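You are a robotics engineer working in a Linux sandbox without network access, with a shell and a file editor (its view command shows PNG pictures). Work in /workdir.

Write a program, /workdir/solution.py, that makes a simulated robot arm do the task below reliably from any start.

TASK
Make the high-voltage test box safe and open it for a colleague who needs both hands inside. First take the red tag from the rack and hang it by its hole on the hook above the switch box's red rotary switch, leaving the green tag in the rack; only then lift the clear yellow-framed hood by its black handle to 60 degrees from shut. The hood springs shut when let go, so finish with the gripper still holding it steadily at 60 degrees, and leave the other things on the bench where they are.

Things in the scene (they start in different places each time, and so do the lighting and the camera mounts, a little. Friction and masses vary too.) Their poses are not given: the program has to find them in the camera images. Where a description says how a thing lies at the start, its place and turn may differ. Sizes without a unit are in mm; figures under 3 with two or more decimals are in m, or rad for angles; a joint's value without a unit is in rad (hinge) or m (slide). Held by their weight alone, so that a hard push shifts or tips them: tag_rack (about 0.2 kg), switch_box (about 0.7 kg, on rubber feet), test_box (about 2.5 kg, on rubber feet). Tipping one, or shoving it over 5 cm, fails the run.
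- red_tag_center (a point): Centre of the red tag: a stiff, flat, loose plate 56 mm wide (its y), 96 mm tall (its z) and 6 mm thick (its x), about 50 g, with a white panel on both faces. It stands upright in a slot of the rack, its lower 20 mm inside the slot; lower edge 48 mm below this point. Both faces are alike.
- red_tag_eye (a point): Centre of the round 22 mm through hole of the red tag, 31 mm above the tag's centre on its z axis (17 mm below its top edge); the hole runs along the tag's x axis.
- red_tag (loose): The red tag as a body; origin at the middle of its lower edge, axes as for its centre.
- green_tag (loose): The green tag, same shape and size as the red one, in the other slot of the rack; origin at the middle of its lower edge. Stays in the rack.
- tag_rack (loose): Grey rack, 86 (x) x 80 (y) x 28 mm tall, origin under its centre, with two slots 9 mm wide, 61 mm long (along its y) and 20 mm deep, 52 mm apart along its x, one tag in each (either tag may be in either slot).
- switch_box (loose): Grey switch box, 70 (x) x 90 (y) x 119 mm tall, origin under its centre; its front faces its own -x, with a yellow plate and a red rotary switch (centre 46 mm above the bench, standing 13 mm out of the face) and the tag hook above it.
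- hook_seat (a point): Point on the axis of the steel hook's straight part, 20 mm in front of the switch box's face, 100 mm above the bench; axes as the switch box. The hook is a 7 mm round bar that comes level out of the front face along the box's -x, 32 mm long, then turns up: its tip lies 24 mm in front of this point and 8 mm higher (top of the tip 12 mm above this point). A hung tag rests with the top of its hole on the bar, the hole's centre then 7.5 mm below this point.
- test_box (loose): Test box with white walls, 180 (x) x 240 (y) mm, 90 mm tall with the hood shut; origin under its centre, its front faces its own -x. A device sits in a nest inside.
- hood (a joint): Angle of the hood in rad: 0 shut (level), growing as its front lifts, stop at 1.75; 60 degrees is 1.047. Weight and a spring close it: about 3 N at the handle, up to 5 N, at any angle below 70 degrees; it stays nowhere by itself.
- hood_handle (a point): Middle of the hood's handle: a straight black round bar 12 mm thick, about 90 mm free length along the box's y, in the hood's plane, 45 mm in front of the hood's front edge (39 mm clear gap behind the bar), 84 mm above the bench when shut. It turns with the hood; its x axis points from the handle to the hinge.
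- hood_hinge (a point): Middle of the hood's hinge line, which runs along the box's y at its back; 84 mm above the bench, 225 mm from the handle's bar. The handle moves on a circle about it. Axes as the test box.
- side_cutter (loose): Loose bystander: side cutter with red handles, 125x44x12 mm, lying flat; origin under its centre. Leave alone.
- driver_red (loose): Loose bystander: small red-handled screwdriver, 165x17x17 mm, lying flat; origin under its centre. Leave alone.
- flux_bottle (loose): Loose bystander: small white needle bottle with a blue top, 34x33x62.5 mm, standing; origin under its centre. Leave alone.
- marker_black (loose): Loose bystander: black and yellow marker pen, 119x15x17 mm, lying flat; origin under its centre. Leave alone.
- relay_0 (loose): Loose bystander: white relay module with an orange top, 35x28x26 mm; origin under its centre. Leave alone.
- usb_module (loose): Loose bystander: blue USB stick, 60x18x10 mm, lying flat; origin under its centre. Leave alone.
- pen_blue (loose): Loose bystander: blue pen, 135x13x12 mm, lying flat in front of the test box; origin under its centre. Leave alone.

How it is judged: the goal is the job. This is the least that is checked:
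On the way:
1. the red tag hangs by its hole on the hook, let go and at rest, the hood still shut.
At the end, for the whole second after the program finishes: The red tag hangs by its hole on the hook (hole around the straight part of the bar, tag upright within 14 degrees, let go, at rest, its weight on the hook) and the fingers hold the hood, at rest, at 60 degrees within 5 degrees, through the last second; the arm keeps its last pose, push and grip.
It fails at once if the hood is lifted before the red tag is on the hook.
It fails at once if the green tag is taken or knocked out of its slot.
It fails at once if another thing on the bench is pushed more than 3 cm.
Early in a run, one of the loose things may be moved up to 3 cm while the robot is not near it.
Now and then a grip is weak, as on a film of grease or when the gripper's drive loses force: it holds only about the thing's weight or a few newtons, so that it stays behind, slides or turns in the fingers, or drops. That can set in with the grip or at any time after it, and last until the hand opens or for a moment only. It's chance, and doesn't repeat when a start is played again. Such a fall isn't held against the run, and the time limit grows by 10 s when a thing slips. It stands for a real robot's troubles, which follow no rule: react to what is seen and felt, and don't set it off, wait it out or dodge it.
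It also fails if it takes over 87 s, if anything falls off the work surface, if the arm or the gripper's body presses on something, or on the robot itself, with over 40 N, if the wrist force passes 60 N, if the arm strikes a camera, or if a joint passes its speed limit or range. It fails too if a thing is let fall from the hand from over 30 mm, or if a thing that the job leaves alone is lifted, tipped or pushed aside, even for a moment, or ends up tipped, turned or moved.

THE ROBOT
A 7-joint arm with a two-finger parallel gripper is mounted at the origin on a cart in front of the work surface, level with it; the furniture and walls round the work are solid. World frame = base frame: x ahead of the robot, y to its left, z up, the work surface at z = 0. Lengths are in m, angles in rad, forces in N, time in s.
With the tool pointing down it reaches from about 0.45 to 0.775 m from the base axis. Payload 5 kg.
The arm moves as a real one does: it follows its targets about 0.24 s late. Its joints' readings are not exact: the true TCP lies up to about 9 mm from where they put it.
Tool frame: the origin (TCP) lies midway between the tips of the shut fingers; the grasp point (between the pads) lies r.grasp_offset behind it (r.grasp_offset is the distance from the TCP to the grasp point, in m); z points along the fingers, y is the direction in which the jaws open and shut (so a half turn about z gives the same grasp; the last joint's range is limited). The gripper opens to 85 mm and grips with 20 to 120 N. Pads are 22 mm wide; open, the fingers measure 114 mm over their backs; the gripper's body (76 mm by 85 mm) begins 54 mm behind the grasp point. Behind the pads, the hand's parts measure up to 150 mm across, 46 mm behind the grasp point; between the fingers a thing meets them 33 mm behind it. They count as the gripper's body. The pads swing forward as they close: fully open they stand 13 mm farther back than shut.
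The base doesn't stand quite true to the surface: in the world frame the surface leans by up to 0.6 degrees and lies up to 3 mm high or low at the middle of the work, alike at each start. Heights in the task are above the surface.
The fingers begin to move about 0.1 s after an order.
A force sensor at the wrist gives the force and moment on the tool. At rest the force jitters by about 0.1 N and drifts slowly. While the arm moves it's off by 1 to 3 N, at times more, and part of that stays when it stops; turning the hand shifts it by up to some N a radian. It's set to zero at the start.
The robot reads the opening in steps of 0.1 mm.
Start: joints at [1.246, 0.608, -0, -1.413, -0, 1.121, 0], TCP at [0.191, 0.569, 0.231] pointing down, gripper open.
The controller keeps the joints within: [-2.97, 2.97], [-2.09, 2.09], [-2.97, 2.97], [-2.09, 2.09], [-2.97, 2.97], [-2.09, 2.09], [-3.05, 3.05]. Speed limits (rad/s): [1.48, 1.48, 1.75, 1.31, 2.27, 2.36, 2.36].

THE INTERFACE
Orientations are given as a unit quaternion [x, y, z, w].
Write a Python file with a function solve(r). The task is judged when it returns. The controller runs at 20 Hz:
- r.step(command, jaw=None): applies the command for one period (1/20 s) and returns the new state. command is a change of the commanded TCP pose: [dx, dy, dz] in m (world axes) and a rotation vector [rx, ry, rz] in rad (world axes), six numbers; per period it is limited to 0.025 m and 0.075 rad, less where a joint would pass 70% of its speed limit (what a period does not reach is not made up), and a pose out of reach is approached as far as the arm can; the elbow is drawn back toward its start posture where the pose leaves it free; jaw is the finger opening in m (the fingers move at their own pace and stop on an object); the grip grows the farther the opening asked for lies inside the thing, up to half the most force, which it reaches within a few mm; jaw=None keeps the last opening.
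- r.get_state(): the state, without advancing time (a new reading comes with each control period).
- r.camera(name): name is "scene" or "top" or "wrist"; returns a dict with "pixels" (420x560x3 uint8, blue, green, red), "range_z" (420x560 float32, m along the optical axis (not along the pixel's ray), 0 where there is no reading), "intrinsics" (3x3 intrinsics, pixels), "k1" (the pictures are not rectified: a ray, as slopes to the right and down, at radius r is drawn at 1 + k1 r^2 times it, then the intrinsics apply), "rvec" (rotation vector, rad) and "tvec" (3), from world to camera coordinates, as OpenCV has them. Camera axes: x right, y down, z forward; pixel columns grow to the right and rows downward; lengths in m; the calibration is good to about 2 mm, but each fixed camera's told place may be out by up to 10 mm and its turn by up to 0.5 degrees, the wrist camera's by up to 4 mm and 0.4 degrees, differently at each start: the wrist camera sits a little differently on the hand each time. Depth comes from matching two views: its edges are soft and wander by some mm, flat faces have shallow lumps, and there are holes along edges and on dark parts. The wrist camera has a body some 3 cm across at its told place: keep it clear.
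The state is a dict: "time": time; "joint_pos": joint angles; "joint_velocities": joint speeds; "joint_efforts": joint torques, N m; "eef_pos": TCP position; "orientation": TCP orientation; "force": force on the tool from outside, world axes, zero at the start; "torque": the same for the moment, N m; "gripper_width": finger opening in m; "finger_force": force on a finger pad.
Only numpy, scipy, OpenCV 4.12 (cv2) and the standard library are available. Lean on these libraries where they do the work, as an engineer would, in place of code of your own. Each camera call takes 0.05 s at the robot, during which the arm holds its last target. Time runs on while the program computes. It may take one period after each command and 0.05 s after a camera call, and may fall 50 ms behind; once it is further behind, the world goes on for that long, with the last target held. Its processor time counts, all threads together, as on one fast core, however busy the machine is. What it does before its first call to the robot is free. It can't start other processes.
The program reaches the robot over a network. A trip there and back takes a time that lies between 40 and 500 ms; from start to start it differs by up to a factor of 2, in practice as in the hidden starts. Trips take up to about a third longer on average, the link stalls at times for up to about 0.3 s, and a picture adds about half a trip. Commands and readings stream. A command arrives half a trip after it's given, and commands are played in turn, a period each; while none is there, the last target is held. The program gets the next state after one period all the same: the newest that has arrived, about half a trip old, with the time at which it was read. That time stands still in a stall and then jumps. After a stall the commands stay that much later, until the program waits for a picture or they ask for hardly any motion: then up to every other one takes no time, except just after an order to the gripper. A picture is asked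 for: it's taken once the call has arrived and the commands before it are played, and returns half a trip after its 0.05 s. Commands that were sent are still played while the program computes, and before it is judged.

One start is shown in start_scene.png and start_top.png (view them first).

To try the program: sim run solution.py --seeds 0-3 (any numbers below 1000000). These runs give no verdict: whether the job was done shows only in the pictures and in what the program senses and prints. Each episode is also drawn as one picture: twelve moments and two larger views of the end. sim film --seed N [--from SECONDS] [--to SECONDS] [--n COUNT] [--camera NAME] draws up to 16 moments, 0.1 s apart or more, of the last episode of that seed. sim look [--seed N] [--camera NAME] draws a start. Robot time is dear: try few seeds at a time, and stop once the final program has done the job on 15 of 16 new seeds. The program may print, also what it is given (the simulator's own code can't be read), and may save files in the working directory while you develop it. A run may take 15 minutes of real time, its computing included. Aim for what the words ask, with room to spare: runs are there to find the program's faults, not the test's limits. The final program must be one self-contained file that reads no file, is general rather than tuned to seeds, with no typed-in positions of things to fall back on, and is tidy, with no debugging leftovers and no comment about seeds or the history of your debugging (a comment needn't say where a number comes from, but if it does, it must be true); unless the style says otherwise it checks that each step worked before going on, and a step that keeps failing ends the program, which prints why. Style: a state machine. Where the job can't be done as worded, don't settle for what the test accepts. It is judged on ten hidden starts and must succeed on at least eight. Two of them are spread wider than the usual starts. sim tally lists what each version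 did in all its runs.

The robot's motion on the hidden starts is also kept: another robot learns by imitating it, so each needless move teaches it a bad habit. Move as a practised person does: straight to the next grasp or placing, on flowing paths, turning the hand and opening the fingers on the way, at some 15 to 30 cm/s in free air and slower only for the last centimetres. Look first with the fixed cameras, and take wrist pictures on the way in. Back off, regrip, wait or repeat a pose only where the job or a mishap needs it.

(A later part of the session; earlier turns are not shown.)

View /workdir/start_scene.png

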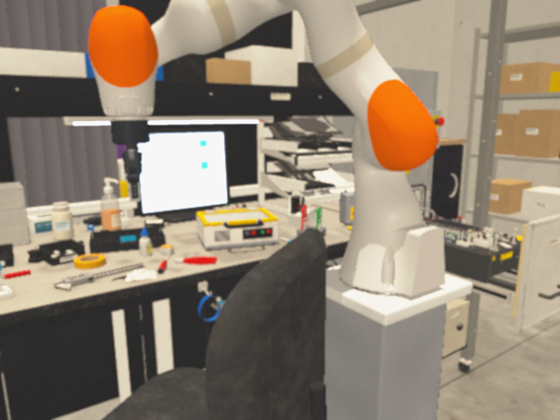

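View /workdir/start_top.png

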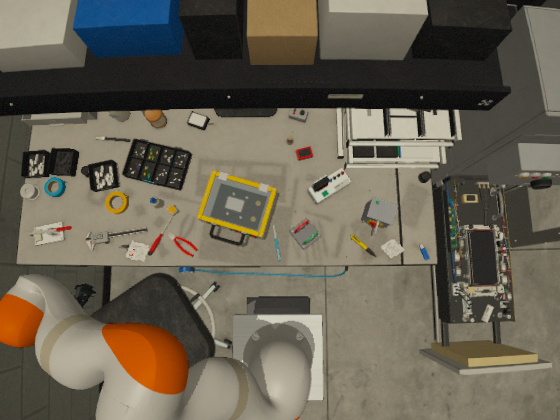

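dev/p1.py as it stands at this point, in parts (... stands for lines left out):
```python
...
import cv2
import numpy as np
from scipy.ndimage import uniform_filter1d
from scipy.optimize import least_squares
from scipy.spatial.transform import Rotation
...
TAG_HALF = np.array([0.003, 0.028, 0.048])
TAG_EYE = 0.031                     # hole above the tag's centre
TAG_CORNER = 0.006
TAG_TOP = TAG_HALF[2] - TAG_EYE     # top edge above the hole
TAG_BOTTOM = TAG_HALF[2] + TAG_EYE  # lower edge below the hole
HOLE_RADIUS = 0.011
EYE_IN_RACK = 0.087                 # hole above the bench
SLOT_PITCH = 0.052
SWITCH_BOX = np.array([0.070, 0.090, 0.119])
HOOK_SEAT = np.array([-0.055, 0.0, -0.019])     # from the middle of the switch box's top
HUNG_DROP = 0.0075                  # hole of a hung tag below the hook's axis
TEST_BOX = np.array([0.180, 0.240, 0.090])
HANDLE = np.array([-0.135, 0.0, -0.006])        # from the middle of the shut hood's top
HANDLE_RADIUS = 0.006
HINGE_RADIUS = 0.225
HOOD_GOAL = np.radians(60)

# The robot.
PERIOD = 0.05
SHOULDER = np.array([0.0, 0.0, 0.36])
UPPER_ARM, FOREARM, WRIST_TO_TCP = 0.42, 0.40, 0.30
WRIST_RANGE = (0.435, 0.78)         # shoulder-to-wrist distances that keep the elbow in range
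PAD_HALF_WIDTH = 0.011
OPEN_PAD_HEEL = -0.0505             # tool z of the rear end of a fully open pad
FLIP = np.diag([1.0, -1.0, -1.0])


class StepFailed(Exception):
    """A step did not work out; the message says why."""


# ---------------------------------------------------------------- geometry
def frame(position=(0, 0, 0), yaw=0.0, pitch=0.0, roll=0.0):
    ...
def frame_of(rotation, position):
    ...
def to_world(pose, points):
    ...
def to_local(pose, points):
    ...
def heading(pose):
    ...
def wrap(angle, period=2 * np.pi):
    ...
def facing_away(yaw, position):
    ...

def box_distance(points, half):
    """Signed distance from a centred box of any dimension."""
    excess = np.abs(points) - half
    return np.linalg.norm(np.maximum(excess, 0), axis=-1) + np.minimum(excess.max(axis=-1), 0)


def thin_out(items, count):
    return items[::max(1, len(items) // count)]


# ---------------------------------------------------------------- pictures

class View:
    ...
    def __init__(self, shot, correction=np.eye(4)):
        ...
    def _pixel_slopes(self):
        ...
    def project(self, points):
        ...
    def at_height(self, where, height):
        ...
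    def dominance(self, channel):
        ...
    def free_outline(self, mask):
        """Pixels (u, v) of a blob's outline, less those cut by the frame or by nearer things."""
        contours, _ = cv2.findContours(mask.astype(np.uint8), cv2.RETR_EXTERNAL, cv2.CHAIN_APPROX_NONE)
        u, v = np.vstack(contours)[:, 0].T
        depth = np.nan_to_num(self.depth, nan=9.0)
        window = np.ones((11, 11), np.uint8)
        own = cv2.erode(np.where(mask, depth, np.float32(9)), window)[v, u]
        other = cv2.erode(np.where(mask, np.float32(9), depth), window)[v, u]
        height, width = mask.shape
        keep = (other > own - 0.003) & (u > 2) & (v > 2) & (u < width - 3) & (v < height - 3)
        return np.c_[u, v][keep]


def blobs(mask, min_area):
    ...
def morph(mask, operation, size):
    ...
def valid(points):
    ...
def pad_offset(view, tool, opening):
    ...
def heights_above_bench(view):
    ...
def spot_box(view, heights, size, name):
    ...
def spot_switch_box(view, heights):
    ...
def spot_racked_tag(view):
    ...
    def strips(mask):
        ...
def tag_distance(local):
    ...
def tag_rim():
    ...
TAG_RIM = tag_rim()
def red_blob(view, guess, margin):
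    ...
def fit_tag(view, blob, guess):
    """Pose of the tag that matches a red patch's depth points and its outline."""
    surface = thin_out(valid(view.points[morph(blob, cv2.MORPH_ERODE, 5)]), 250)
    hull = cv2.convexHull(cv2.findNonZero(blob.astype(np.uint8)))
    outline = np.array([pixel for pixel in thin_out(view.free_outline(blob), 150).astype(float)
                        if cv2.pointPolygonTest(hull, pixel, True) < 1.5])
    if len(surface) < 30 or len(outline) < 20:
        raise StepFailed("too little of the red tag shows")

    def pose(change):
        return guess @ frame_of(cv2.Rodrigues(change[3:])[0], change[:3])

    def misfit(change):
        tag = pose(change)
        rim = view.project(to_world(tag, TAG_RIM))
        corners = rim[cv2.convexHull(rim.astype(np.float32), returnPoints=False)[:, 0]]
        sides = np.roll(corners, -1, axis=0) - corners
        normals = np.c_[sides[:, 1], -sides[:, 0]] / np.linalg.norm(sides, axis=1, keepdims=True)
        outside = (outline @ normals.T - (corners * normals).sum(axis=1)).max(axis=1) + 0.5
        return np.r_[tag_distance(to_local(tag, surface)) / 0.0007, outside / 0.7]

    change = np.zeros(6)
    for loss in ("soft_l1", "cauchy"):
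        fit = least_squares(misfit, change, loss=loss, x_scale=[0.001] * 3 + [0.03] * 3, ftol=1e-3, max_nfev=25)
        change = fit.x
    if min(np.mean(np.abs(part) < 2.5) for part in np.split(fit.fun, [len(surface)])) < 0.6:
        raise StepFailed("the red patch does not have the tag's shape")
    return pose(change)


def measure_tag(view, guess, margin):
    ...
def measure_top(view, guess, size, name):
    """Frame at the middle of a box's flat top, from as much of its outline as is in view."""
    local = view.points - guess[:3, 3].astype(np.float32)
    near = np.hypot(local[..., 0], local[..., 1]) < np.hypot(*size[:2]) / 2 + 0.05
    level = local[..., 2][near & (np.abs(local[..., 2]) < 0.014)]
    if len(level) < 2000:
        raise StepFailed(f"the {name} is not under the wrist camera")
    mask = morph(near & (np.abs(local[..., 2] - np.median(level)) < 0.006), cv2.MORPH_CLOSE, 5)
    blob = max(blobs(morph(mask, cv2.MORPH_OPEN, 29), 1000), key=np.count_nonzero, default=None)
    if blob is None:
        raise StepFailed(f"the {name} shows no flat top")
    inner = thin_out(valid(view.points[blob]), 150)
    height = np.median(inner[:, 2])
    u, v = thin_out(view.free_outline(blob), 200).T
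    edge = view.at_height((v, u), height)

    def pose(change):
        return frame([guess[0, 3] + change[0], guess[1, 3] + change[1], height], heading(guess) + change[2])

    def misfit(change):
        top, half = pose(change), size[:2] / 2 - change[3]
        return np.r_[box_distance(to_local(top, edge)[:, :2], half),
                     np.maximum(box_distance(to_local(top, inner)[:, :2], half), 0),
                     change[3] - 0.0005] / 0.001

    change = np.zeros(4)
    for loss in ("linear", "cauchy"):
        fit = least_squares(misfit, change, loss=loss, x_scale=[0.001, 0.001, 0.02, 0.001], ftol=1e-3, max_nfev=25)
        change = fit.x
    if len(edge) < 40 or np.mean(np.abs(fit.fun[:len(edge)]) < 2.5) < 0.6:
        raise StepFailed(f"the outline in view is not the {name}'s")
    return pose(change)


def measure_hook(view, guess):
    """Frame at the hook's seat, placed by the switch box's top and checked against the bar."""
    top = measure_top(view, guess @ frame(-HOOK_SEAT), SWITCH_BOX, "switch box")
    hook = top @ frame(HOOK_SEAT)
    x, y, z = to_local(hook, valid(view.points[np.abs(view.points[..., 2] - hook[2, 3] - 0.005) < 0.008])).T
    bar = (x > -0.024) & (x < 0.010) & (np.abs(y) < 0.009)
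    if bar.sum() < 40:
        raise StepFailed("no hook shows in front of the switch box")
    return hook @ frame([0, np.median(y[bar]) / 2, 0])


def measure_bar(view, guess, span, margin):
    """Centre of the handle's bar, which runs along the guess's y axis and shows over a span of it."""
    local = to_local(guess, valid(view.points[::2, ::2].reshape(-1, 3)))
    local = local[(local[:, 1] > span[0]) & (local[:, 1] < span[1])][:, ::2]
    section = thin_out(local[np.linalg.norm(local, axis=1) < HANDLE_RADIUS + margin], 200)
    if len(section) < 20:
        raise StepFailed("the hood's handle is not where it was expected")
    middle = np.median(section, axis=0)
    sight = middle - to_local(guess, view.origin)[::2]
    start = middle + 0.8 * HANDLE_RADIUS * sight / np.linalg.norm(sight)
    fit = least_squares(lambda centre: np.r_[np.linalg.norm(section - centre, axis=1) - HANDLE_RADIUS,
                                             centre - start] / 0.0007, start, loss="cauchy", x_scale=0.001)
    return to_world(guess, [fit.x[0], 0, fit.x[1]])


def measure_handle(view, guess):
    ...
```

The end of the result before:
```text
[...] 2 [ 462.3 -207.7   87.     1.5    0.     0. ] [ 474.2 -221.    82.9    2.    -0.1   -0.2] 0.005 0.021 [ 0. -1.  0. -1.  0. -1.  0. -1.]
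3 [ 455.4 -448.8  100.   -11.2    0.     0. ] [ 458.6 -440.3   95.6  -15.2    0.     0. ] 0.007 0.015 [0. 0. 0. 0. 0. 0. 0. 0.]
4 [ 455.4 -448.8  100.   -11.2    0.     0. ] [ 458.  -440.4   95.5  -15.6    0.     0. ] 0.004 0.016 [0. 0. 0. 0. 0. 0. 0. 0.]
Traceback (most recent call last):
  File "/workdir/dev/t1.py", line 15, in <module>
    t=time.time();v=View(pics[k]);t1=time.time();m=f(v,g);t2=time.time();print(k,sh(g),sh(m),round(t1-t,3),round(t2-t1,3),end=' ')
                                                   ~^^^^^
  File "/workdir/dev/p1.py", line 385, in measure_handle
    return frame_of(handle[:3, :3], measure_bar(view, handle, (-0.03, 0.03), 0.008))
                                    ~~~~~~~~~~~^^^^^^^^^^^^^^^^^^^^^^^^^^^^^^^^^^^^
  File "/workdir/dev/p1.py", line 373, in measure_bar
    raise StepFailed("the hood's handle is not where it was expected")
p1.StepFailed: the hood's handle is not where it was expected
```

```bash
cd /workdir/dev; cat > t2.py <<'E'
from p1 import *
import p1,pickle
np.set_printoptions(suppress=True,linewidth=200,precision=4)
def sh(T): return np.r_[T[:3,3]*1000,np.degrees(Rotation.from_matrix(T[:3,:3]).as_euler('ZYX'))].round(1)
ims=[]
fo=View.free_outline
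def spy(s,m):
    o=fo(s,m);im=s.bgr.copy();im[m]=im[m]//2+np.array([100,0,0],'u1');im[o[:,1],o[:,0]]=(0,255,255);ims.append(im);return o
View.free_outline=spy
for i in range(3):
    log,pics=pickle.load(open(f'x{i}.pkl','rb'));v=View(pics[0]);h=heights_above_bench(v)
    H=spot_box(v,h,TEST_BOX,'');v=View(pics[5]);m=measure_top(v,H,TEST_BOX,'');print(sh(H),sh(m))
    L=to_local(m,valid(v.points.reshape(-1,3)));L=L[(abs(L[:,1])<.03)&(L[:,2]>-.05)&(L[:,2]<.02)]
    im=np.full((420,560,3),255,'u1')
    for p in L: cv2.circle(im,(int((p[0]+.15)*5000),int(100-p[2]*5000)),0,(0,0,0))
    cv2.circle(im,(75,130),30,(0,0,255));cv2.line(im,(300,0),(300,400),(0,0,255));ims.append(im)
cv2.imwrite('all.png',np.vstack([np.hstack(ims[i:i+2]) for i in(0,2,4)]))
E
python3 t2.py
```

View /workdir/dev/all.png

```text
[510.8 195.4  90.   -3.9   0.    0. ] [506.7 190.5  88.1  -2.9   0.    0. ]
[553.4  94.6  90.  -17.4   0.    0. ] [549.6 111.2  84.8 -14.9   0.    0. ]
[594.6  70.1  90.   -4.9   0.    0. ] [581.5  85.4  88.7  -4.    0.    0. ]
```

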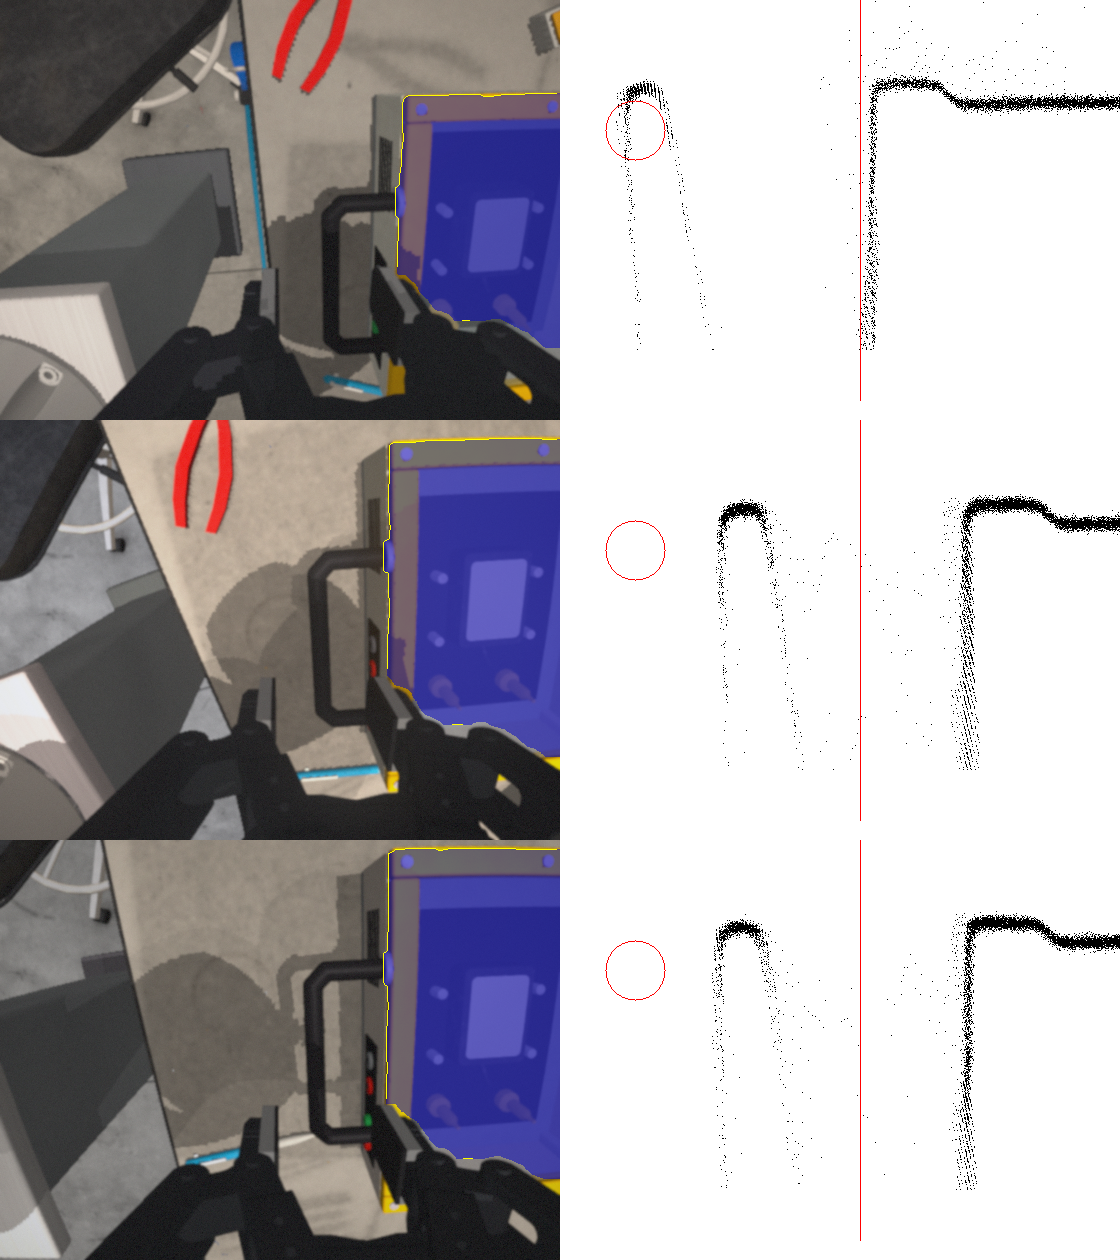

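```bash
cd /workdir/dev; python3 - <<'E'
s=open('p1.py').read()
s=s.replace("""        top, half = pose(change), size[:2] / 2 - change[3]
""","""        top, half = pose(change), size[:2] / 2
""").replace("""                     np.maximum(box_distance(to_local(top, inner)[:, :2], half), 0),
                     change[3] - 0.0005] / 0.001

    change = np.zeros(4)
    for loss in ("linear", "cauchy"):
        fit = least_squares(misfit, change, loss=loss, x_scale=[0.001, 0.001, 0.02, 0.001], ftol=1e-3, max_nfev=25)
        change = fit.x
""","""                     np.maximum(box_distance(to_local(top, inner)[:, :2], half), 0)] / 0.001

    fit = robust_fit(misfit, [0.001, 0.001, 0.02])
""").replace("""    change = np.zeros(6)
    for loss in ("soft_l1", "cauchy"):
        fit = least_squares(misfit, change, loss=loss, x_scale=[0.001] * 3 + [0.03] * 3, ftol=1e-3, max_nfev=25)
        change = fit.x
""","""    fit = robust_fit(misfit, [0.001] * 3 + [0.03] * 3)
""").replace("    return pose(change)\n","    return pose(fit.x)\n")
s=s.replace('''def thin_out(''','''def robust_fit(misfit, scales):
    """Least squares from zero, giving ever less weight to outliers; misfit is in units of its noise."""
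    change = np.zeros(len(scales))
    for loss, width in (("soft_l1", 4), ("cauchy", 1)):
        fit = least_squares(lambda x: misfit(x * scales), change, loss=loss, f_scale=width, ftol=1e-4, max_nfev=30)
        change = fit.x
    return change * scales, fit.fun


def thin_out(''').replace("fit = robust_fit","change, residual = robust_fit").replace("pose(fit.x)","pose(change)").replace("np.split(fit.fun","np.split(residual").replace("fit.fun[:len","residual[:len")
s=s.replace("np.ones((11, 11)","np.ones((15, 15)")
s=s.replace("TEST_BOX = np.array([0.180, 0.240, 0.090])","TEST_BOX = np.array([0.180, 0.240, 0.086])      # height of the shut hood's pane").replace("HANDLE = np.array([-0.135, 0.0, -0.006])        # from the middle of the shut hood's top","HANDLE = np.array([-0.135, 0.0, -0.002])        # from the middle of the shut hood's pane")
s=s.replace("""    mask = morph(near & (np.abs(local[..., 2] - np.median(level)) < 0.006)""","""    mask = morph(near & (np.abs(local[..., 2] - np.median(level)) < 0.007)""")
open('p1.py','w').write(s)
E
OMP_NUM_THREADS=1 python3 t1.py | tail -18
```

View /workdir/dev/all.png

```text
1 [ 525.7 -282.2   87.    -9.4    0.     0. ] [ 521.6 -292.9   86.6   -8.     0.3   -0.2] 0.004 0.02 [0.  0.1 0.  0.1 0.  0.1 0.  0.1]
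2 [ 525.7 -282.2   87.    -9.4    0.     0. ] [ 521.4 -293.    86.4   -8.2    0.4   -0.3] 0.005 0.021 [0. 0. 0. 0. 0. 0. 0. 0.]
3 [ 418.6 -395.5  100.   -16.5    0.     0. ] [ 422.2 -386.4   98.9  -17.9    0.     0. ] 0.004 0.016 [0. 0. 0. 0. 0. 0. 0. 0.]
4 [ 418.6 -395.5  100.   -16.5    0.     0. ] [ 421.8 -386.1   99.1  -18.1    0.     0. ] 0.004 0.015 [ 0.  0.  0.  0. -1.  0.  0.  0.]
5 [377.2 202.1  84.   -2.3   0.    0. ] [374.3 196.6  84.3  -2.9   0.    0. ] 0.008 0.024 [0.  0.  0.  0.  0.  0.  0.  0.3]
6 [377.2 202.1  84.   -2.3   0.    0. ] [373.7 196.3  84.3  -2.6   0.    0. ] 0.005 0.021 [0. 0. 0. 0. 0. 0. 0. 1.]
1 [ 462.3 -207.7   87.     1.5    0.     0. ] [ 473.9 -221.2   82.7    1.7    1.    -0.6] 0.004 0.026 [0. 0. 0. 0. 0. 0. 0. 0.]
2 [ 462.3 -207.7   87.     1.5    0.     0. ] [ 474.1 -221.    82.9    1.8    0.2   -0.3] 0.004 0.027 [0. 0. 0. 0. 0. 0. 0. 0.]
3 [ 455.4 -448.8  100.   -11.2    0.     0. ] [ 458.2 -440.2   95.8  -15.2    0.     0. ] 0.004 0.016 [0.1 0.1 0.1 0.1 0.1 0.1 0.1 0.1]
4 [ 455.4 -448.8  100.   -11.2    0.     0. ] [ 457.9 -440.4   95.4  -15.6    0.     0. ] 0.004 0.017 [0.1 0.1 0.1 0.1 0.1 0.1 0.1 0.1]
5 [425.3 129.   84.  -14.6   0.    0. ] [435.3 121.1  80.8 -14.9   0.    0. ] 0.005 0.025 [0.  0.  0.  0.  0.  0.  0.  0.1]
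6 [425.3 129.   84.  -14.6   0.    0. ] [434.7 120.7  80.8 -14.5   0.    0. ] 0.005 0.028 [0.  0.  0.  0.  0.  0.  0.  0.2]
1 [ 430.4 -184.4   87.   -13.5    0.     0. ] [ 429.6 -189.7   87.1  -14.8    0.1   -0.1] 0.005 0.033 [0. 0. 0. 0. 0. 0. 0. 0.]
2 [ 430.4 -184.4   87.   -13.5    0.     0. ] [ 429.6 -189.6   87.1  -14.6    0.2    0. ] 0.005 0.026 [0. 0. 0. 0. 0. 0. 0. 0.]
3 [ 485.4 -277.1  100.   -44.5    0.     0. ] [ 464.1 -290.6  100.8  -42.1    0.     0. ] 0.007 0.019 [0. 0. 0. 0. 0. 0. 0. 0.]
4 [ 485.4 -277.1  100.   -44.5    0.     0. ] [ 464.1 -290.   101.1  -42.4    0.     0. ] 0.004 0.025 [0.  0.1 0.1 0.1 0.1 0.1 0.1 0. ]
5 [460.9  80.6  84.   -4.5   0.    0. ] [466.6  73.   85.2  -4.    0.    0. ] 0.007 0.023 [0.  0.  0.  0.  0.  0.  0.  0.5]
6 [460.9  80.6  84.   -4.5   0.    0. ] [466.8  72.9  85.2  -3.9   0.    0. ] 0.004 0.024 [0.  0.  0.  0.  0.  0.  0.  0.3]
```

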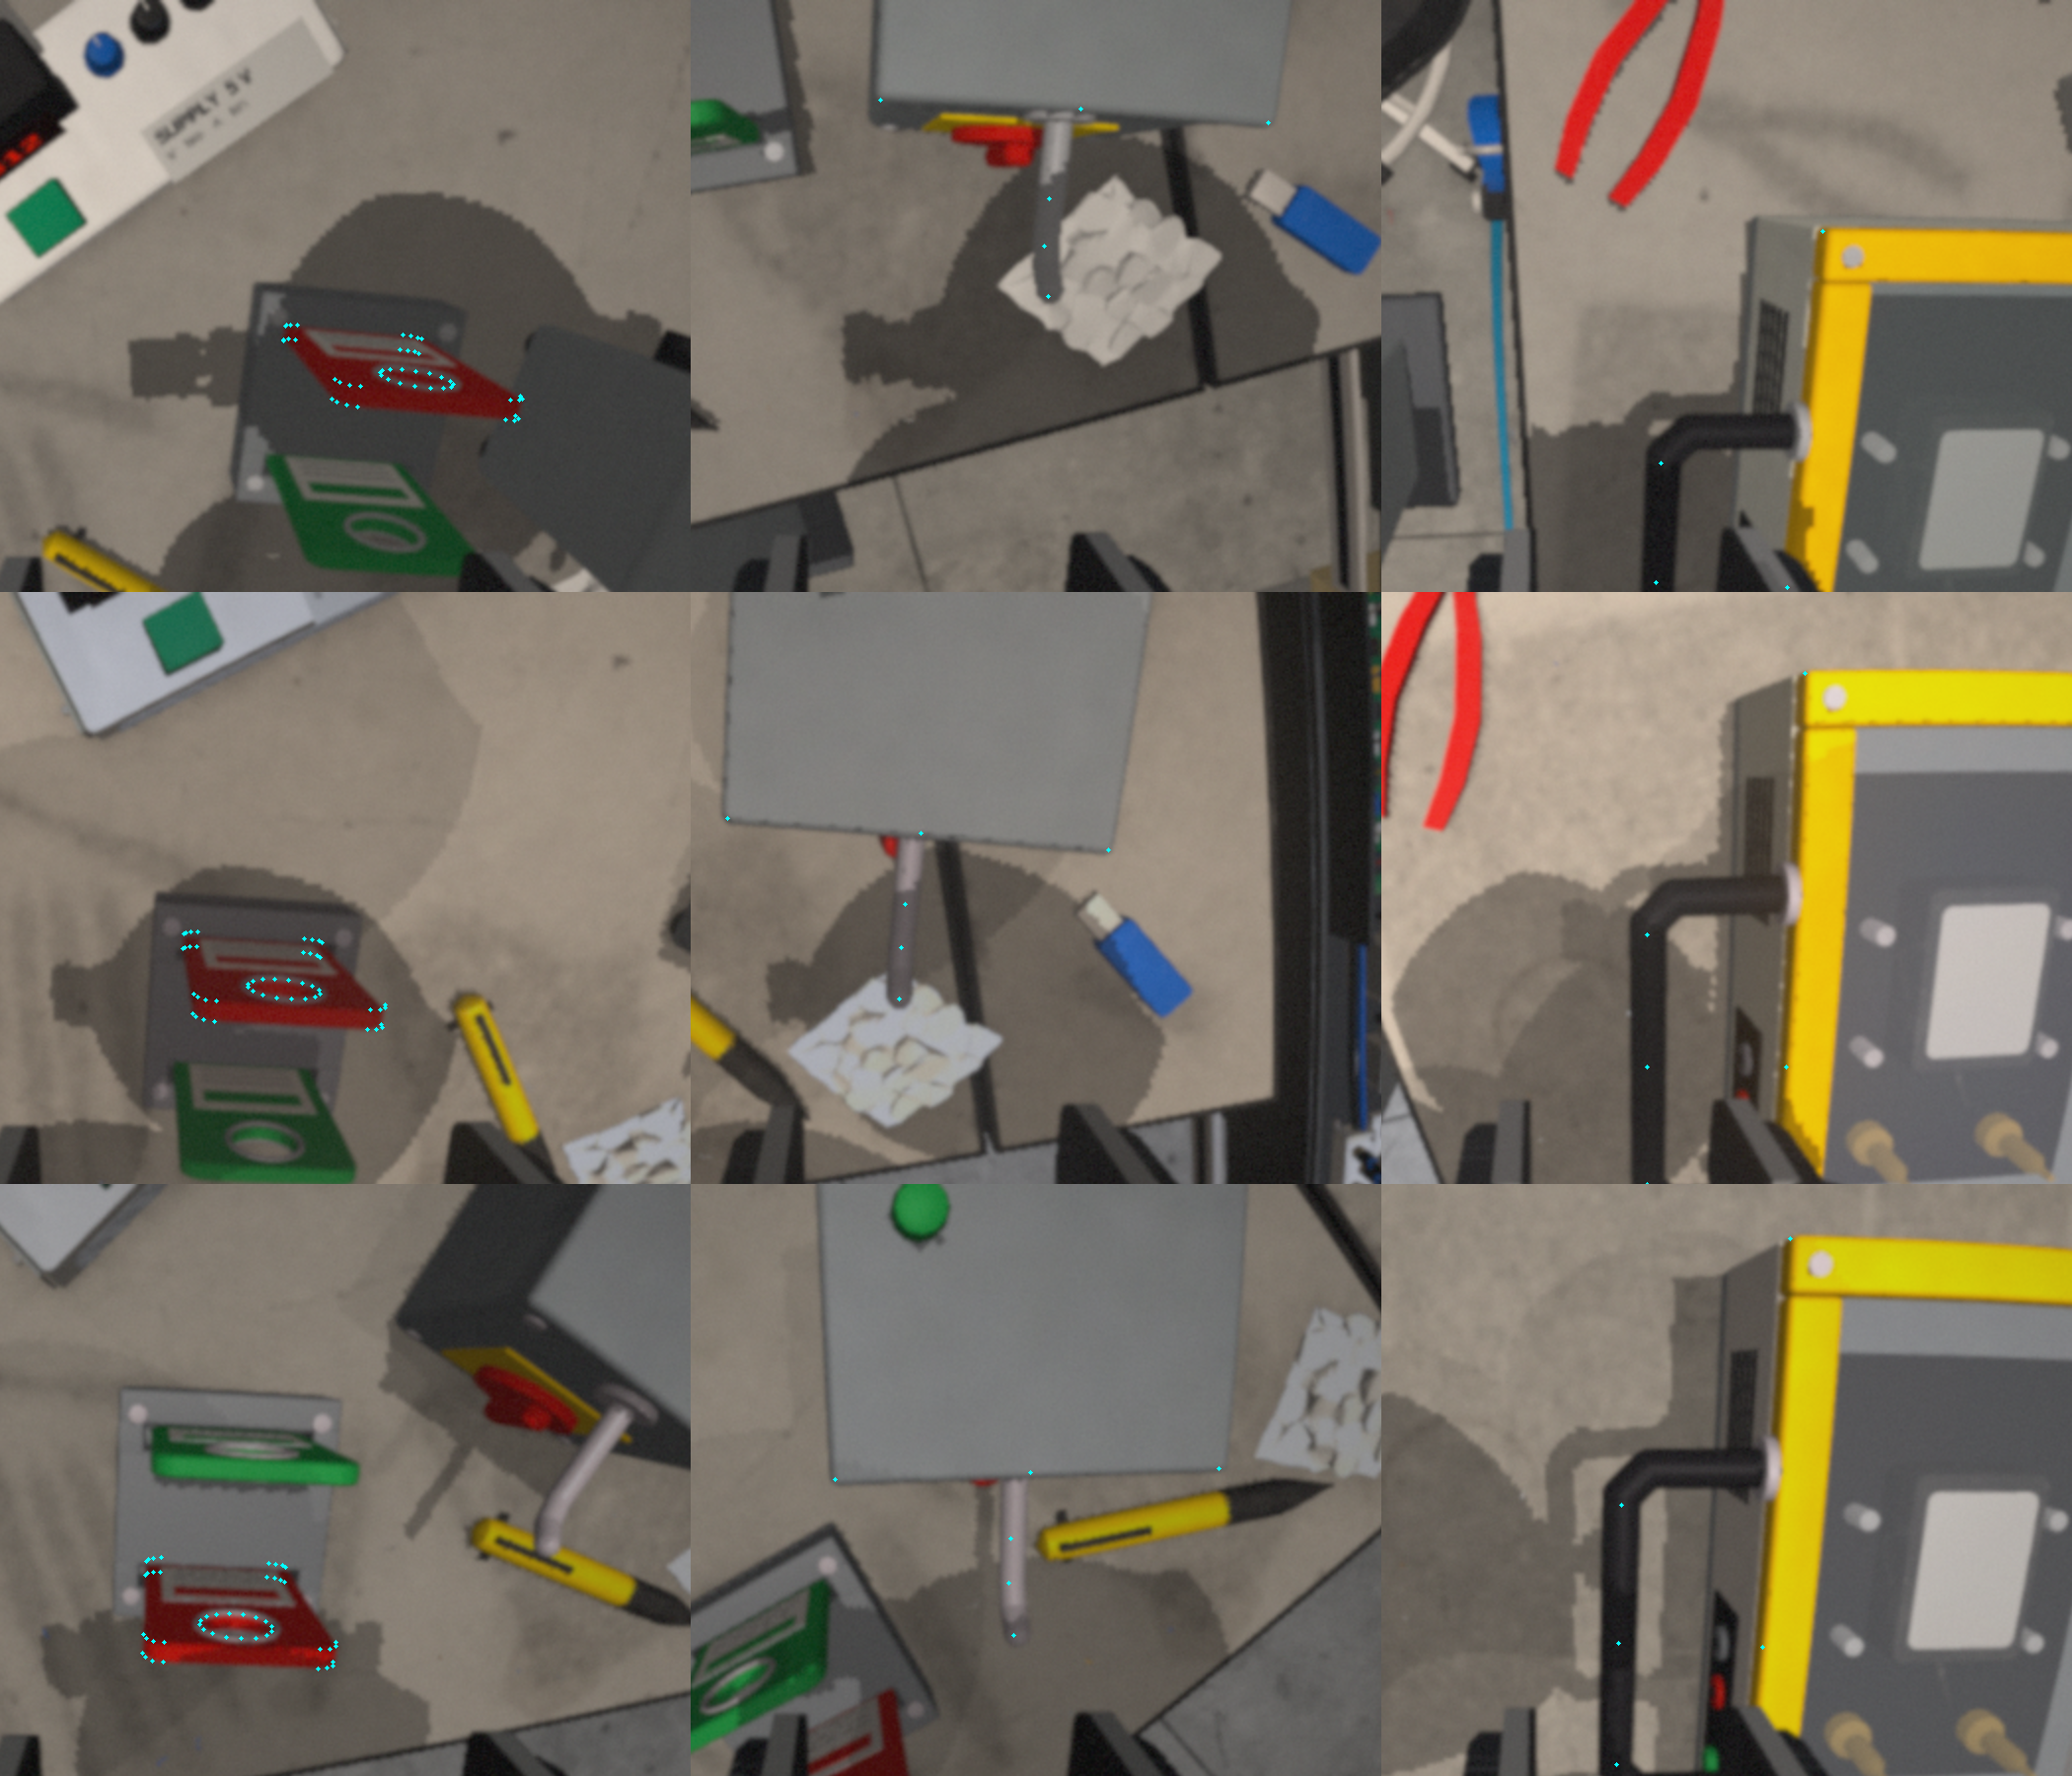

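```bash
cd /workdir/dev; python3 - <<'E'
s=open('p1.py').read()
a=s.index("def measure_hook");b=s.index("def measure_bar")
s=s[:a]+'''def measure_hook(view, guess):
    """Frame at the hook's seat, placed by the switch box's top."""
    return measure_top(view, guess @ frame(-HOOK_SEAT), SWITCH_BOX, "switch box") @ frame(HOOK_SEAT)


def hook_shows(view, hook):
    """Whether the picture has a bar where the hook should stand out of the box."""
    level = valid(view.points[np.abs(view.points[..., 2] - hook[2, 3] - 0.005) < 0.008])
    return np.sum(box_distance(to_local(hook, level)[:, :2], [0.014, 0.005]) < 0) > 40


'''+s[b:]
s=s.replace("HUNG_DROP = 0.0075 ","HOOK_RADIUS = 0.0035\nHUNG_DROP = 0.0075 ").replace('''FLIP = np.diag([1.0, -1.0, -1.0])
''','''POINT_DOWN = np.diag([1.0, -1.0, -1.0, 1.0])

# The job.
FAST, BRISK, SLOW, CREEP = 0.30, 0.16, 0.07, 0.035      # m/s
ACCELERATION = 0.7
CARRY_HEIGHT = 0.135                # lowest part of the tag or hand in transit
TAG_OPEN, TAG_GRIP, TAG_RELEASE = 0.072, 0.046, 0.065   # finger openings
HANDLE_OPEN, HANDLE_GRIP = 0.036, 0.0
MAX_FAILURES = 3                    # of one state
''')
open('p1.py','w').write(s)
E
cat > p2.py <<'E'


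# ---------------------------------------------------------------- the arm

def wrist_centre(tool):
    return tool[..., :3, 3] - WRIST_TO_TCP * tool[..., :3, 2]


def reachable(*tools):
    spans = np.linalg.norm(wrist_centre(np.array(tools)) - SHOULDER, axis=-1)
    return np.all((spans > WRIST_RANGE[0]) & (spans < WRIST_RANGE[1]))


def least_angle(allowed, low, high, preferred=0):
    """The allowed angle nearest a preferred one; the bounds are in degrees, the result in rad."""
    for degrees in sorted(range(low, high + 1), key=lambda angle: abs(angle - preferred)):
        if allowed(np.radians(degrees)):
            return np.radians(degrees)
    raise StepFailed("no hand pose for this is within the arm's reach")


def raised(pose, by):
    return frame([0, 0, by]) @ pose


def to_polar(tool):
    """Radius, azimuth, height, turn from the azimuth, pitch and roll: paths are straight in these."""
    x, y, z = tool[:3, 3]
    yaw, pitch, roll = Rotation.from_matrix((tool @ POINT_DOWN)[:3, :3]).as_euler("ZYX")
    azimuth = np.arctan2(y, x)
    return np.array([np.hypot(x, y), azimuth, z, wrap(yaw - azimuth), pitch, roll])


def from_polar(coordinates):
    radius, azimuth, z, turn, pitch, roll = coordinates.T
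    tools = np.tile(np.eye(4), (len(z), 1, 1))
    tools[:, :3, :3] = Rotation.from_euler("ZYX", np.c_[azimuth + turn, pitch, roll]).as_matrix()
    tools[:, :3, 3] = np.c_[radius * np.cos(azimuth), radius * np.sin(azimuth), z]
    return tools @ POINT_DOWN


def plan_path(start, legs, blend):
    """Tool poses, one per period, along legs of (pose, speed) with the corners rounded off."""
    corners = np.array([to_polar(start)] + [to_polar(pose) for pose, _ in legs])
    lengths = np.linalg.norm(np.diff(corners, axis=0) * [1, corners[0, 0], 1, 0.1, 0.2, 0.2], axis=1)
    marks = np.r_[0, np.cumsum(lengths + 1e-6)]
    along, spacing = np.linspace(0, marks[-1], int(marks[-1] / 0.001) + 3, retstep=True)
    path = np.column_stack([np.interp(along, marks, column) for column in corners.T])
    half = min(int(blend / spacing), len(path) - 1)
    padded = np.pad(path, ((half, half), (0, 0)), mode="reflect", reflect_type="odd")
    path = uniform_filter1d(padded, 2 * half + 1, axis=0)[half:half + len(path)]

    tools = from_polar(path)
    wrist = wrist_centre(tools) - SHOULDER
    elbow = np.arccos(np.clip(((wrist ** 2).sum(axis=1) - UPPER_ARM ** 2 - FOREARM ** 2)
                              / (2 * UPPER_ARM * FOREARM), -1, 1))
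    turns = Rotation.from_matrix(tools[:, :3, :3])
    asked = np.array([speed for _, speed in legs])[np.searchsorted(marks, along[1:] - spacing / 2) - 1]
    least_time = np.max([np.linalg.norm(np.diff(tools[:, :3, 3], axis=0), axis=1) / asked,
                         (turns[1:] * turns[:-1].inv()).magnitude() / 1.1,
                         np.abs(np.diff(path[:, 3])) / 1.2,
                         np.abs(np.diff(np.arctan2(wrist[:, 1], wrist[:, 0]))) / 0.75,
                         np.abs(np.diff(elbow)) / 0.68], axis=0)
    limit = (spacing / np.maximum(least_time, spacing)) ** 2
    limit[[0, -1]] = np.minimum(limit[[0, -1]], 0.03 ** 2)
    gain = 2 * ACCELERATION * along[1:]
    limit = np.minimum(np.minimum.accumulate(limit - gain) + gain,
                       np.minimum.accumulate((limit + gain)[::-1])[::-1] - gain)
    times = np.r_[0, np.cumsum(spacing / np.sqrt(limit))]
    ticks = np.linspace(0, times[-1], int(np.ceil(times[-1] / PERIOD)) + 1)[1:]
    return from_polar(np.column_stack([np.interp(ticks, times, column) for column in path.T]))


class Arm:
    """Keeps track of the commanded pose and streams paths to the robot."""

    def __init__(self, robot):
        self.robot = robot
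        self.state = robot.get_state()
        self.target = self.tool
        self.jaw = None
        self.grasp_to_tcp = POINT_DOWN @ frame([0, 0, robot.grasp_offset])
        self.mount = self.mount_correction = None

    @property
    def tool(self):
        return frame_of(Rotation.from_quat(self.state["orientation"]).as_matrix(), self.state["eef_pos"])

    @property
    def opening(self):
        return self.state["gripper_width"]

    def calibrate_wrist_camera(self):
        """To be called at rest, with the fingers fully open."""
        view = View(self.robot.camera("wrist"))
        told = np.linalg.inv(self.tool) @ view.pose
        self.mount = frame(-pad_offset(view, self.tool, self.opening)) @ told
        self.mount_correction = np.linalg.inv(told) @ self.mount

    def look(self):
        """A wrist picture, and the tool's pose at the moment it was taken."""
        view = View(self.robot.camera("wrist"), self.mount_correction)
        self.state = self.robot.get_state()
        return view, view.pose @ np.linalg.inv(self.mount)

    def step(self, pose):
        turn = Rotation.from_matrix(pose[:3, :3] @ self.target[:3, :3].T).as_rotvec()
        self.state = self.robot.step(np.r_[pose[:3, 3] - self.target[:3, 3], turn], self.jaw)
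        self.target = pose

    def move(self, legs, blend=0.02, watch=None):
        """Follow legs of (pose, speed); watch is called each period and may raise StepFailed."""
        for pose in plan_path(self.target, legs, blend):
            self.step(pose)
            if watch:
                watch()

    def wait(self, done, timeout):
        """Hold the target until done() is true; says whether that came about in time."""
        for _ in range(round(timeout / PERIOD)):
            if done():
                return True
            self.step(self.target)
        return done()

    def arrive(self, tolerance=0.002):
        """Let the arm catch up with its target, and make up any motion that the controller cut."""
        def there():
            return np.linalg.norm(self.state["eef_pos"] - self.target[:3, 3]) < tolerance

        if not self.wait(there, 1.2):
            goal, self.target = self.target, self.tool
            self.move([(goal, SLOW)])
            if not self.wait(there, 1.2):
                raise StepFailed("the arm does not get to its target")

    def grip(self, jaw, width):
        """Close the fingers and check that they hold something of the given width."""
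        self.jaw = jaw
        if not self.wait(lambda: self.holds(width) and self.state["finger_force"] > 15, 1.5) \
                and not self.holds(width):
            raise StepFailed(f"the fingers stopped at {self.opening * 1000:.0f} mm, not {width * 1000:.0f} mm")

    def holds(self, width):
        return abs(self.opening - width) < 0.004

    def open(self, jaw):
        self.jaw = jaw
        if not self.wait(lambda: self.opening > jaw - 0.003, 2.0):
            raise StepFailed("the fingers do not open")


# ---------------------------------------------------------------- the state machine

class Job:
    """Each state is a method that does one step, checks it and returns the next state.

    A state that fails hands over to its entry in `fallback`.
    """

    def __init__(self, robot):
        self.arm = Arm(robot)
        self.tag = self.hook = self.handle = None   # frames in the world
        self.tag_in_hand = None                     # the tag's frame in tool coordinates
        self.hood_angle = 0.0
        self.fallback = {
            self.survey: self.survey,
        }

    def run(self):
        failures = Counter()
        state = self.survey
        while state:
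            try:
                state = state()
            except StepFailed as reason:
                failures[state] += 1
                print(f"{self.arm.state['time']:.1f} s, {state.__name__} failed: {reason}")
                if failures[state] >= MAX_FAILURES or state not in self.fallback:
                    print(f"Giving up: {state.__name__} keeps failing.")
                    return
                state = self.fallback[state]
        print(f"Done: the red tag hangs on the hook and the hood is held at {np.degrees(self.hood_angle):.0f} degrees.")

    def survey(self):
        view = View(self.arm.robot.camera("top"))
        heights = heights_above_bench(view)
        self.tag = spot_racked_tag(view)
        self.hook = spot_switch_box(view, heights) @ frame(HOOK_SEAT)
        self.handle = spot_box(view, heights, TEST_BOX, "test box") @ frame(HANDLE)
        self.arm.calibrate_wrist_camera()
        return self.approach_tag

    # -- the tag

    def rack_grasp(self):
        """Tool pose that takes the standing tag by its two edges, leaning only as reach demands."""
        def tool(lean):
            grasp = frame(to_world(self.tag, [0, 0, -0.002]), heading(self.tag), lean)
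            return grasp @ self.arm.grasp_to_tcp

        return tool(least_angle(lambda lean: reachable(tool(lean), raised(tool(lean), 0.05)), -20, 25))

    def approach_tag(self):
        above = raised(self.rack_grasp(), 0.075)
        self.arm.jaw = TAG_OPEN
        self.arm.move([(raised(above, 0.04), FAST), (above, BRISK)], blend=0.06)
        view, _ = self.arm.look()
        self.tag = measure_tag(view, self.tag, 0.06)
        return self.grasp_tag

    def grasp_tag(self):
        grasp = self.rack_grasp()
        self.arm.move([(raised(grasp, 0.045), BRISK), (raised(grasp, 0.015), BRISK), (grasp, SLOW)], blend=0.012)
        self.arm.arrive(0.003)
        self.arm.grip(TAG_GRIP, 2 * TAG_HALF[1])
        self.tag_in_hand = np.linalg.inv(self.arm.target) @ self.tag
        return self.carry_tag

    def watch_tag(self):
        if not self.arm.holds(2 * TAG_HALF[1]):
            raise StepFailed("the tag slipped out of the fingers")

    def tool_at_hook(self, x, z, tilt):
        """Tool pose that puts the tag's hole at (x, z) from the hook's seat, its top tilted to the box."""
        return self.hook @ frame([x, 0, z], pitch=tilt) @ np.linalg.inv(self.tag_in_hand)

    def threading(self):
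        """Tool poses that lead the hole over the hook's upturned tip and down along its bar."""
        def poses(tilt):
            slack = HOLE_RADIUS * np.cos(tilt) - TAG_HALF[0] * abs(np.sin(tilt)) - HOOK_RADIUS
            ahead = 0.040 + TAG_BOTTOM * max(0, -np.sin(tilt))
            way = [(-ahead, 0.007 + 0.011 * max(0, np.sin(tilt))), (-0.025, 0.007), (-0.012, 0.002),
                   (-0.003, -max(0, slack - 0.003))]
            return [self.tool_at_hook(x, z, tilt) for x, z in way]

        def allowed(tilt):
            entry, *_, seat = poses(tilt)
            leaning_over_box = -seat[:3, 2] @ self.hook[:3, 0]
            return reachable(entry, seat) and -0.4 < leaning_over_box < 0.22

        return poses(least_angle(allowed, -15, 50))

    def measure_tag_and_hook(self, margin):
        view, tool = self.arm.look()
        self.watch_tag()
        self.tag = measure_tag(view, tool @ self.tag_in_hand, margin)
        self.tag_in_hand = np.linalg.inv(tool) @ self.tag
        self.hook = measure_hook(view, self.hook)
        return view

    def carry_tag(self):
        arm = self.arm
        rise = CARRY_HEIGHT - to_world(self.tag, TAG_RIM)[:, 2].min()
        entry = self.threading()[0]
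        above = raised(entry, CARRY_HEIGHT - to_world(entry @ self.tag_in_hand, TAG_RIM)[:, 2].min())
        arm.move([(raised(arm.target, 0.02), SLOW * 1.5), (raised(arm.target, rise + 0.005), FAST), (above, FAST)],
                 blend=0.04, watch=self.watch_tag)
        return self.align_tag

    def align_tag(self):
        if not hook_shows(self.measure_tag_and_hook(0.04), self.hook):
            raise StepFailed("no hook shows in front of the switch box")
        entry = self.threading()[0]
        drop = self.arm.target[2, 3] - entry[2, 3]
        self.arm.move([(raised(entry, drop - 0.012), BRISK), (raised(entry, 0.015), BRISK), (entry, SLOW)],
                      blend=0.012, watch=self.watch_tag)
        return self.thread_tag

    def thread_tag(self):
        self.measure_tag_and_hook(0.03)
        entry, *rest = self.threading()
        self.arm.move([(entry, SLOW)] + [(pose, CREEP) for pose in rest], blend=0.004, watch=self.watch_tag)
        self.arm.arrive()
        self.measure_tag_and_hook(0.03)
        x, y, z = to_local(self.hook, self.tag[:3, 3])
        if not (-0.014 < x < 0.012 and np.hypot(y, z) < HUNG_DROP + 0.002):
            raise StepFailed("the tag's hole is not round the hook")
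        return self.release_tag

    def release_tag(self):
        self.arm.open(TAG_RELEASE)
        self.arm.move([(raised(self.arm.target, 0.06), BRISK)])
        view, _ = self.arm.look()
        self.hook = measure_hook(view, self.hook)
        self.tag = measure_tag(view, self.hook @ frame([0, 0, -HUNG_DROP]), 0.03)
        x, y, z = to_local(self.hook, self.tag[:3, 3])
        if not (-0.014 < x < 0.018 and np.hypot(y, z + HUNG_DROP) < 0.005 and self.tag[2, 2] > 0.95):
            raise StepFailed("the tag does not hang on the hook")
        return self.approach_handle

    # -- the hood

    def bar_at(self, angle):
        """Frame at the handle, with the test box's axes, for a hood angle."""
        return self.handle @ frame(HINGE_RADIUS * np.array([1 - np.cos(angle), 0, np.sin(angle)]))

    def tool_at_handle(self, angle, lean):
        """Tool pose with the bar between the pads; a positive lean brings the wrist over the box."""
        return self.bar_at(angle) @ frame(pitch=lean) @ frame([0, 0, -0.003], np.pi / 2) @ self.arm.grasp_to_tcp

    def hood_lean(self, angle):
        """The hand leans back as the hood rises, which puts one finger under the bar."""
        def lean(at, preferred):
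            return least_angle(lambda lean: reachable(self.tool_at_handle(at, lean)), -25, 25, preferred)

        return np.interp(angle, [0, HOOD_GOAL], [lean(0, 0), lean(HOOD_GOAL, -15)])

    def approach_handle(self):
        arm = self.arm
        above = raised(self.tool_at_handle(0, self.hood_lean(0)), 0.075)
        arm.jaw = HANDLE_OPEN
        arm.move([(raised(arm.target, 0.03), FAST), (raised(above, 0.03), FAST), (above, BRISK)], blend=0.04)
        view, _ = arm.look()
        self.handle = measure_handle(view, self.handle)
        return self.grasp_handle

    def grasp_handle(self):
        grasp = self.tool_at_handle(0, self.hood_lean(0))
        back = grasp @ frame([0, 0, -0.04])
        self.arm.move([(back, BRISK), (grasp @ frame([0, 0, -0.015]), BRISK), (grasp, SLOW)], blend=0.012)
        self.arm.arrive(0.003)
        self.arm.grip(HANDLE_GRIP, 2 * HANDLE_RADIUS)
        self.hood_angle = 0.0
        return self.lift_hood

    def watch_handle(self):
        if not self.arm.holds(2 * HANDLE_RADIUS):
            raise StepFailed("the handle slipped out of the fingers")

    def swing_hood(self, goal, watch):
        angles = np.linspace(self.hood_angle, goal, 13)[1:]
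        self.arm.move([(self.tool_at_handle(angle, lean), BRISK if 0.1 < angle < HOOD_GOAL - 0.04 else SLOW)
                       for angle, lean in zip(angles, self.hood_lean(angles))], blend=0.008, watch=watch)
        self.hood_angle = goal

    def lift_hood(self):
        self.swing_hood(HOOD_GOAL, self.watch_handle)
        return self.hold_hood

    def hold_hood(self):
        self.arm.arrive(0.001)
        view, _ = self.arm.look()
        self.watch_handle()
        bar = measure_bar(view, self.bar_at(self.hood_angle), (0.018, 0.036), 0.015)
        self.hood_angle = np.arcsin((bar[2] - self.handle[2, 3]) / HINGE_RADIUS)
        return None


def solve(r):
    Job(r).run()
E
sed -i 's/^import cv2/from collections import Counter\n\nimport cv2/' p1.py; cat p1.py p2.py > ../solution.py
cat > run.py <<'E'
import numpy as np,pickle,os,types,json
from scipy.spatial.transform import Rotation
S=types.ModuleType('S');exec(compile(open('/workdir/solution.py').read(),'solution.py','exec'),S.__dict__)
np.set_printoptions(suppress=True,linewidth=200,precision=1)
def sh(T): return np.r_[T[:3,3]*1000,np.degrees(Rotation.from_matrix(T[:3,:3]).as_euler('ZYX'))].round(1)
FAULT=globals().get('FAULT')
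class P:
    def __init__(s,r): s.r=r;s.grasp_offset=r.grasp_offset;s.log=[];s.pics=[];s.name='';s.n=0;s.count={}
    def get_state(s): return s.r.get_state()
    def step(s,c,jaw=None):
        s.n+=1
        if FAULT: jaw=FAULT(s,jaw)
        st=s.r.step(c,jaw);s.log.append((s.name,s.job.arm.target.copy(),jaw,st));return st
    def camera(s,n):
        c=s.r.camera(n);s.pics.append(dict(c,cam=n,name=s.name,s=s.r.get_state(),tag=s.job.tag,hook=s.job.hook,handle=s.job.handle,tih=s.job.tag_in_hand));return c
def wrap(name):
    f=getattr(S.Job,name)
    def g(j):
        p=j.arm.robot;p.name=name;p.n=0;p.count[name]=p.count.get(name,0)+1;k=len(p.log)
        try: return f(j)
        finally:
            L=[l[3] for l in p.log[k:]];x=''
            if L:
                F=np.array([l['force'] for l in L]);x=f"dF{np.abs(F-F[0]).max(0)} w{L[-1]['gripper_width']*1000:.1f} ff{L[-1]['finger_force']:.0f} q4 {min(l['joint_pos'][3] for l in L):.2f}"
            if name in('align_tag','thread_tag','release_tag'): x+=f" rel{sh(np.linalg.inv(j.hook)@j.tag)} hook{sh(j.hook)[:4]}"
            if name in('approach_tag','approach_fallen_tag','find_tag'): x+=f" tag{sh(j.tag)}"
            if name in('approach_handle',): x+=f" handle{sh(j.handle)[:4]}"
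            print(f"{j.arm.state['time']:5.1f} {name} {x}")
    g.__name__=name;setattr(S.Job,name,g)
for n in 'survey approach_tag grasp_tag carry_tag align_tag thread_tag release_tag approach_handle grasp_handle lift_hood hold_hood find_tag back_off let_go_of_hood approach_fallen_tag grasp_fallen_tag shift_fallen_tag check_tag search_bench'.split():
    if hasattr(S.Job,n): wrap(n)
def solve(r):
    p=P(r);j=S.Job(p);p.job=j
    try: j.run()
    finally:
        p.name='end'
        for _ in range(20): p.step(np.zeros(6),None)
        for n in('wrist','top','scene'): p.camera(n)
        st=p.log[-1][3];print('end w',st['gripper_width'],'ff',round(st['finger_force']),st['force'],round(float(np.degrees(j.hood_angle)),1))
        i=0
        while True:
            try: f=open(f'/workdir/dev/r{i}.pkl','xb');break
            except FileExistsError: i+=1
        pickle.dump((p.log,p.pics,j.arm.mount_correction,j.arm.mount),f);f.close();print('saved',i)
E
cd ..; sim run dev/run.py --seeds 0-1
```

```text
seed 0: ran (22.72 s, 0.27 s of it while the program computed)
  peaks (forces smoothed over 0.04 s; joint_speed as a share of its limit): {'wrist_N': 15.68, 'joint_speed': 0.32}
  printed:
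      0.0 survey 
      4.8 approach_tag dF[6.9 8.9 2.3] w72.0 ff0 q4 -1.48 tag[ 525.  -292.4   84.7   -8.6    0.5    0.2]
      6.3 grasp_tag dF[ 0.9  1.2 24.6] w55.0 ff59 q4 -1.50
      7.8 carry_tag dF[ 3.7  1.5 11.9] w54.9 ff63 q4 -1.60
      9.0 align_tag dF[2.7 2.  1.7] w54.9 ff63 q4 -1.70 rel[-25.8   6.  116.3   3.2  -0.3   0. ] hook[ 426.  -387.5   97.5  -17.9]
     11.0 thread_tag dF[0.8 0.9 1.5] w54.9 ff63 q4 -1.71 rel[-4.9 -0.1 -4.1  0.1 -0.3  0.5] hook[ 427.1 -387.1   97.7  -18.6]
     12.2 release_tag dF[1.3 0.5 0.7] w64.9 ff0 q4 -1.60 rel[-4.4 -0.3 -8.3 -0.4 -0.2  1.3] hook[ 427.  -386.9   97.6  -18.8]
     15.2 approach_handle dF[8.6 9.6 2.4] w36.0 ff0 q4 -1.97 handle[373.3 199.1  82.6  -2.9]
     16.8 grasp_handle dF[4.9 1.8 4.3] w10.6 ff44 q4 -2.02
     18.7 lift_hood dF[17.3  2.8  7. ] w9.8 ff59 q4 -2.04
     19.7 hold_hood dF[2.7 1.2 1.1] w9.8 ff58 q4 -1.89
    Done: the red tag hangs on the hook and the hood is held at 57 degrees.
    end w 0.009844 ff 59 [-13.6  -2.5   8.7] 56.6
    saved 0
seed 1: ran (22.97 s, 0.27 s of it while the program computed)
  peaks (forces smoothed over 0.04 s; joint_speed as a share of its limit): {'wrist_N': 17.58, 'joint_speed': 0.35}
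  printed:
      0.0 survey 
      3.8 approach_tag dF[2.5 2.6 3.3] w72.0 ff0 q4 -1.86 tag[484.  -52.3  86.4  45.8   0.1  -0.4]
      5.4 grasp_tag dF[ 3.2  1.7 16.7] w54.9 ff60 q4 -1.89
      7.5 carry_tag dF[ 3.6  3.7 18.9] w54.8 ff63 q4 -1.87
      8.9 align_tag dF[0.8 1.3 2.3] w54.8 ff63 q4 -1.78 rel[-67.3  50.5 113.7   8.4   0.1   0.6] hook[ 455.1 -327.5   99.4  -38.9]
     11.1 thread_tag dF[0.6 1.1 1.3] w54.8 ff63 q4 -1.77 rel[-4.6 -0.7 -4.   0.3  0.3  0.2] hook[ 456.  -329.1   98.3  -39.5]
     12.3 release_tag dF[1.2 1.3 0.9] w64.9 ff0 q4 -1.65 rel[-4.9 -0.1 -8.1  0.   0.4  1. ] hook[ 455.7 -329.2   98.5  -39.5]
     15.2 approach_handle dF[8.3 5.4 2.5] w36.0 ff0 q4 -1.85 handle[454.5 167.6  84.   -0.4]
     16.9 grasp_handle dF[1.6 1.1 2.1] w10.6 ff44 q4 -1.88
     18.8 lift_hood dF[15.   7.   7.8] w9.8 ff59 q4 -1.90
     19.8 hold_hood dF[1.5 0.4 2.3] w9.8 ff59 q4 -1.71
    Done: the red tag hangs on the hook and the hood is held at 56 degrees.
    end w 0.009844 ff 59 [-11.4  -4.6   9.3] 56.4
    saved 1
seed 0 drawn, picture: /workdir/pics/film_17_0.png
seed 1 drawn, picture: /workdir/pics/film_17_1.png
2 run
```

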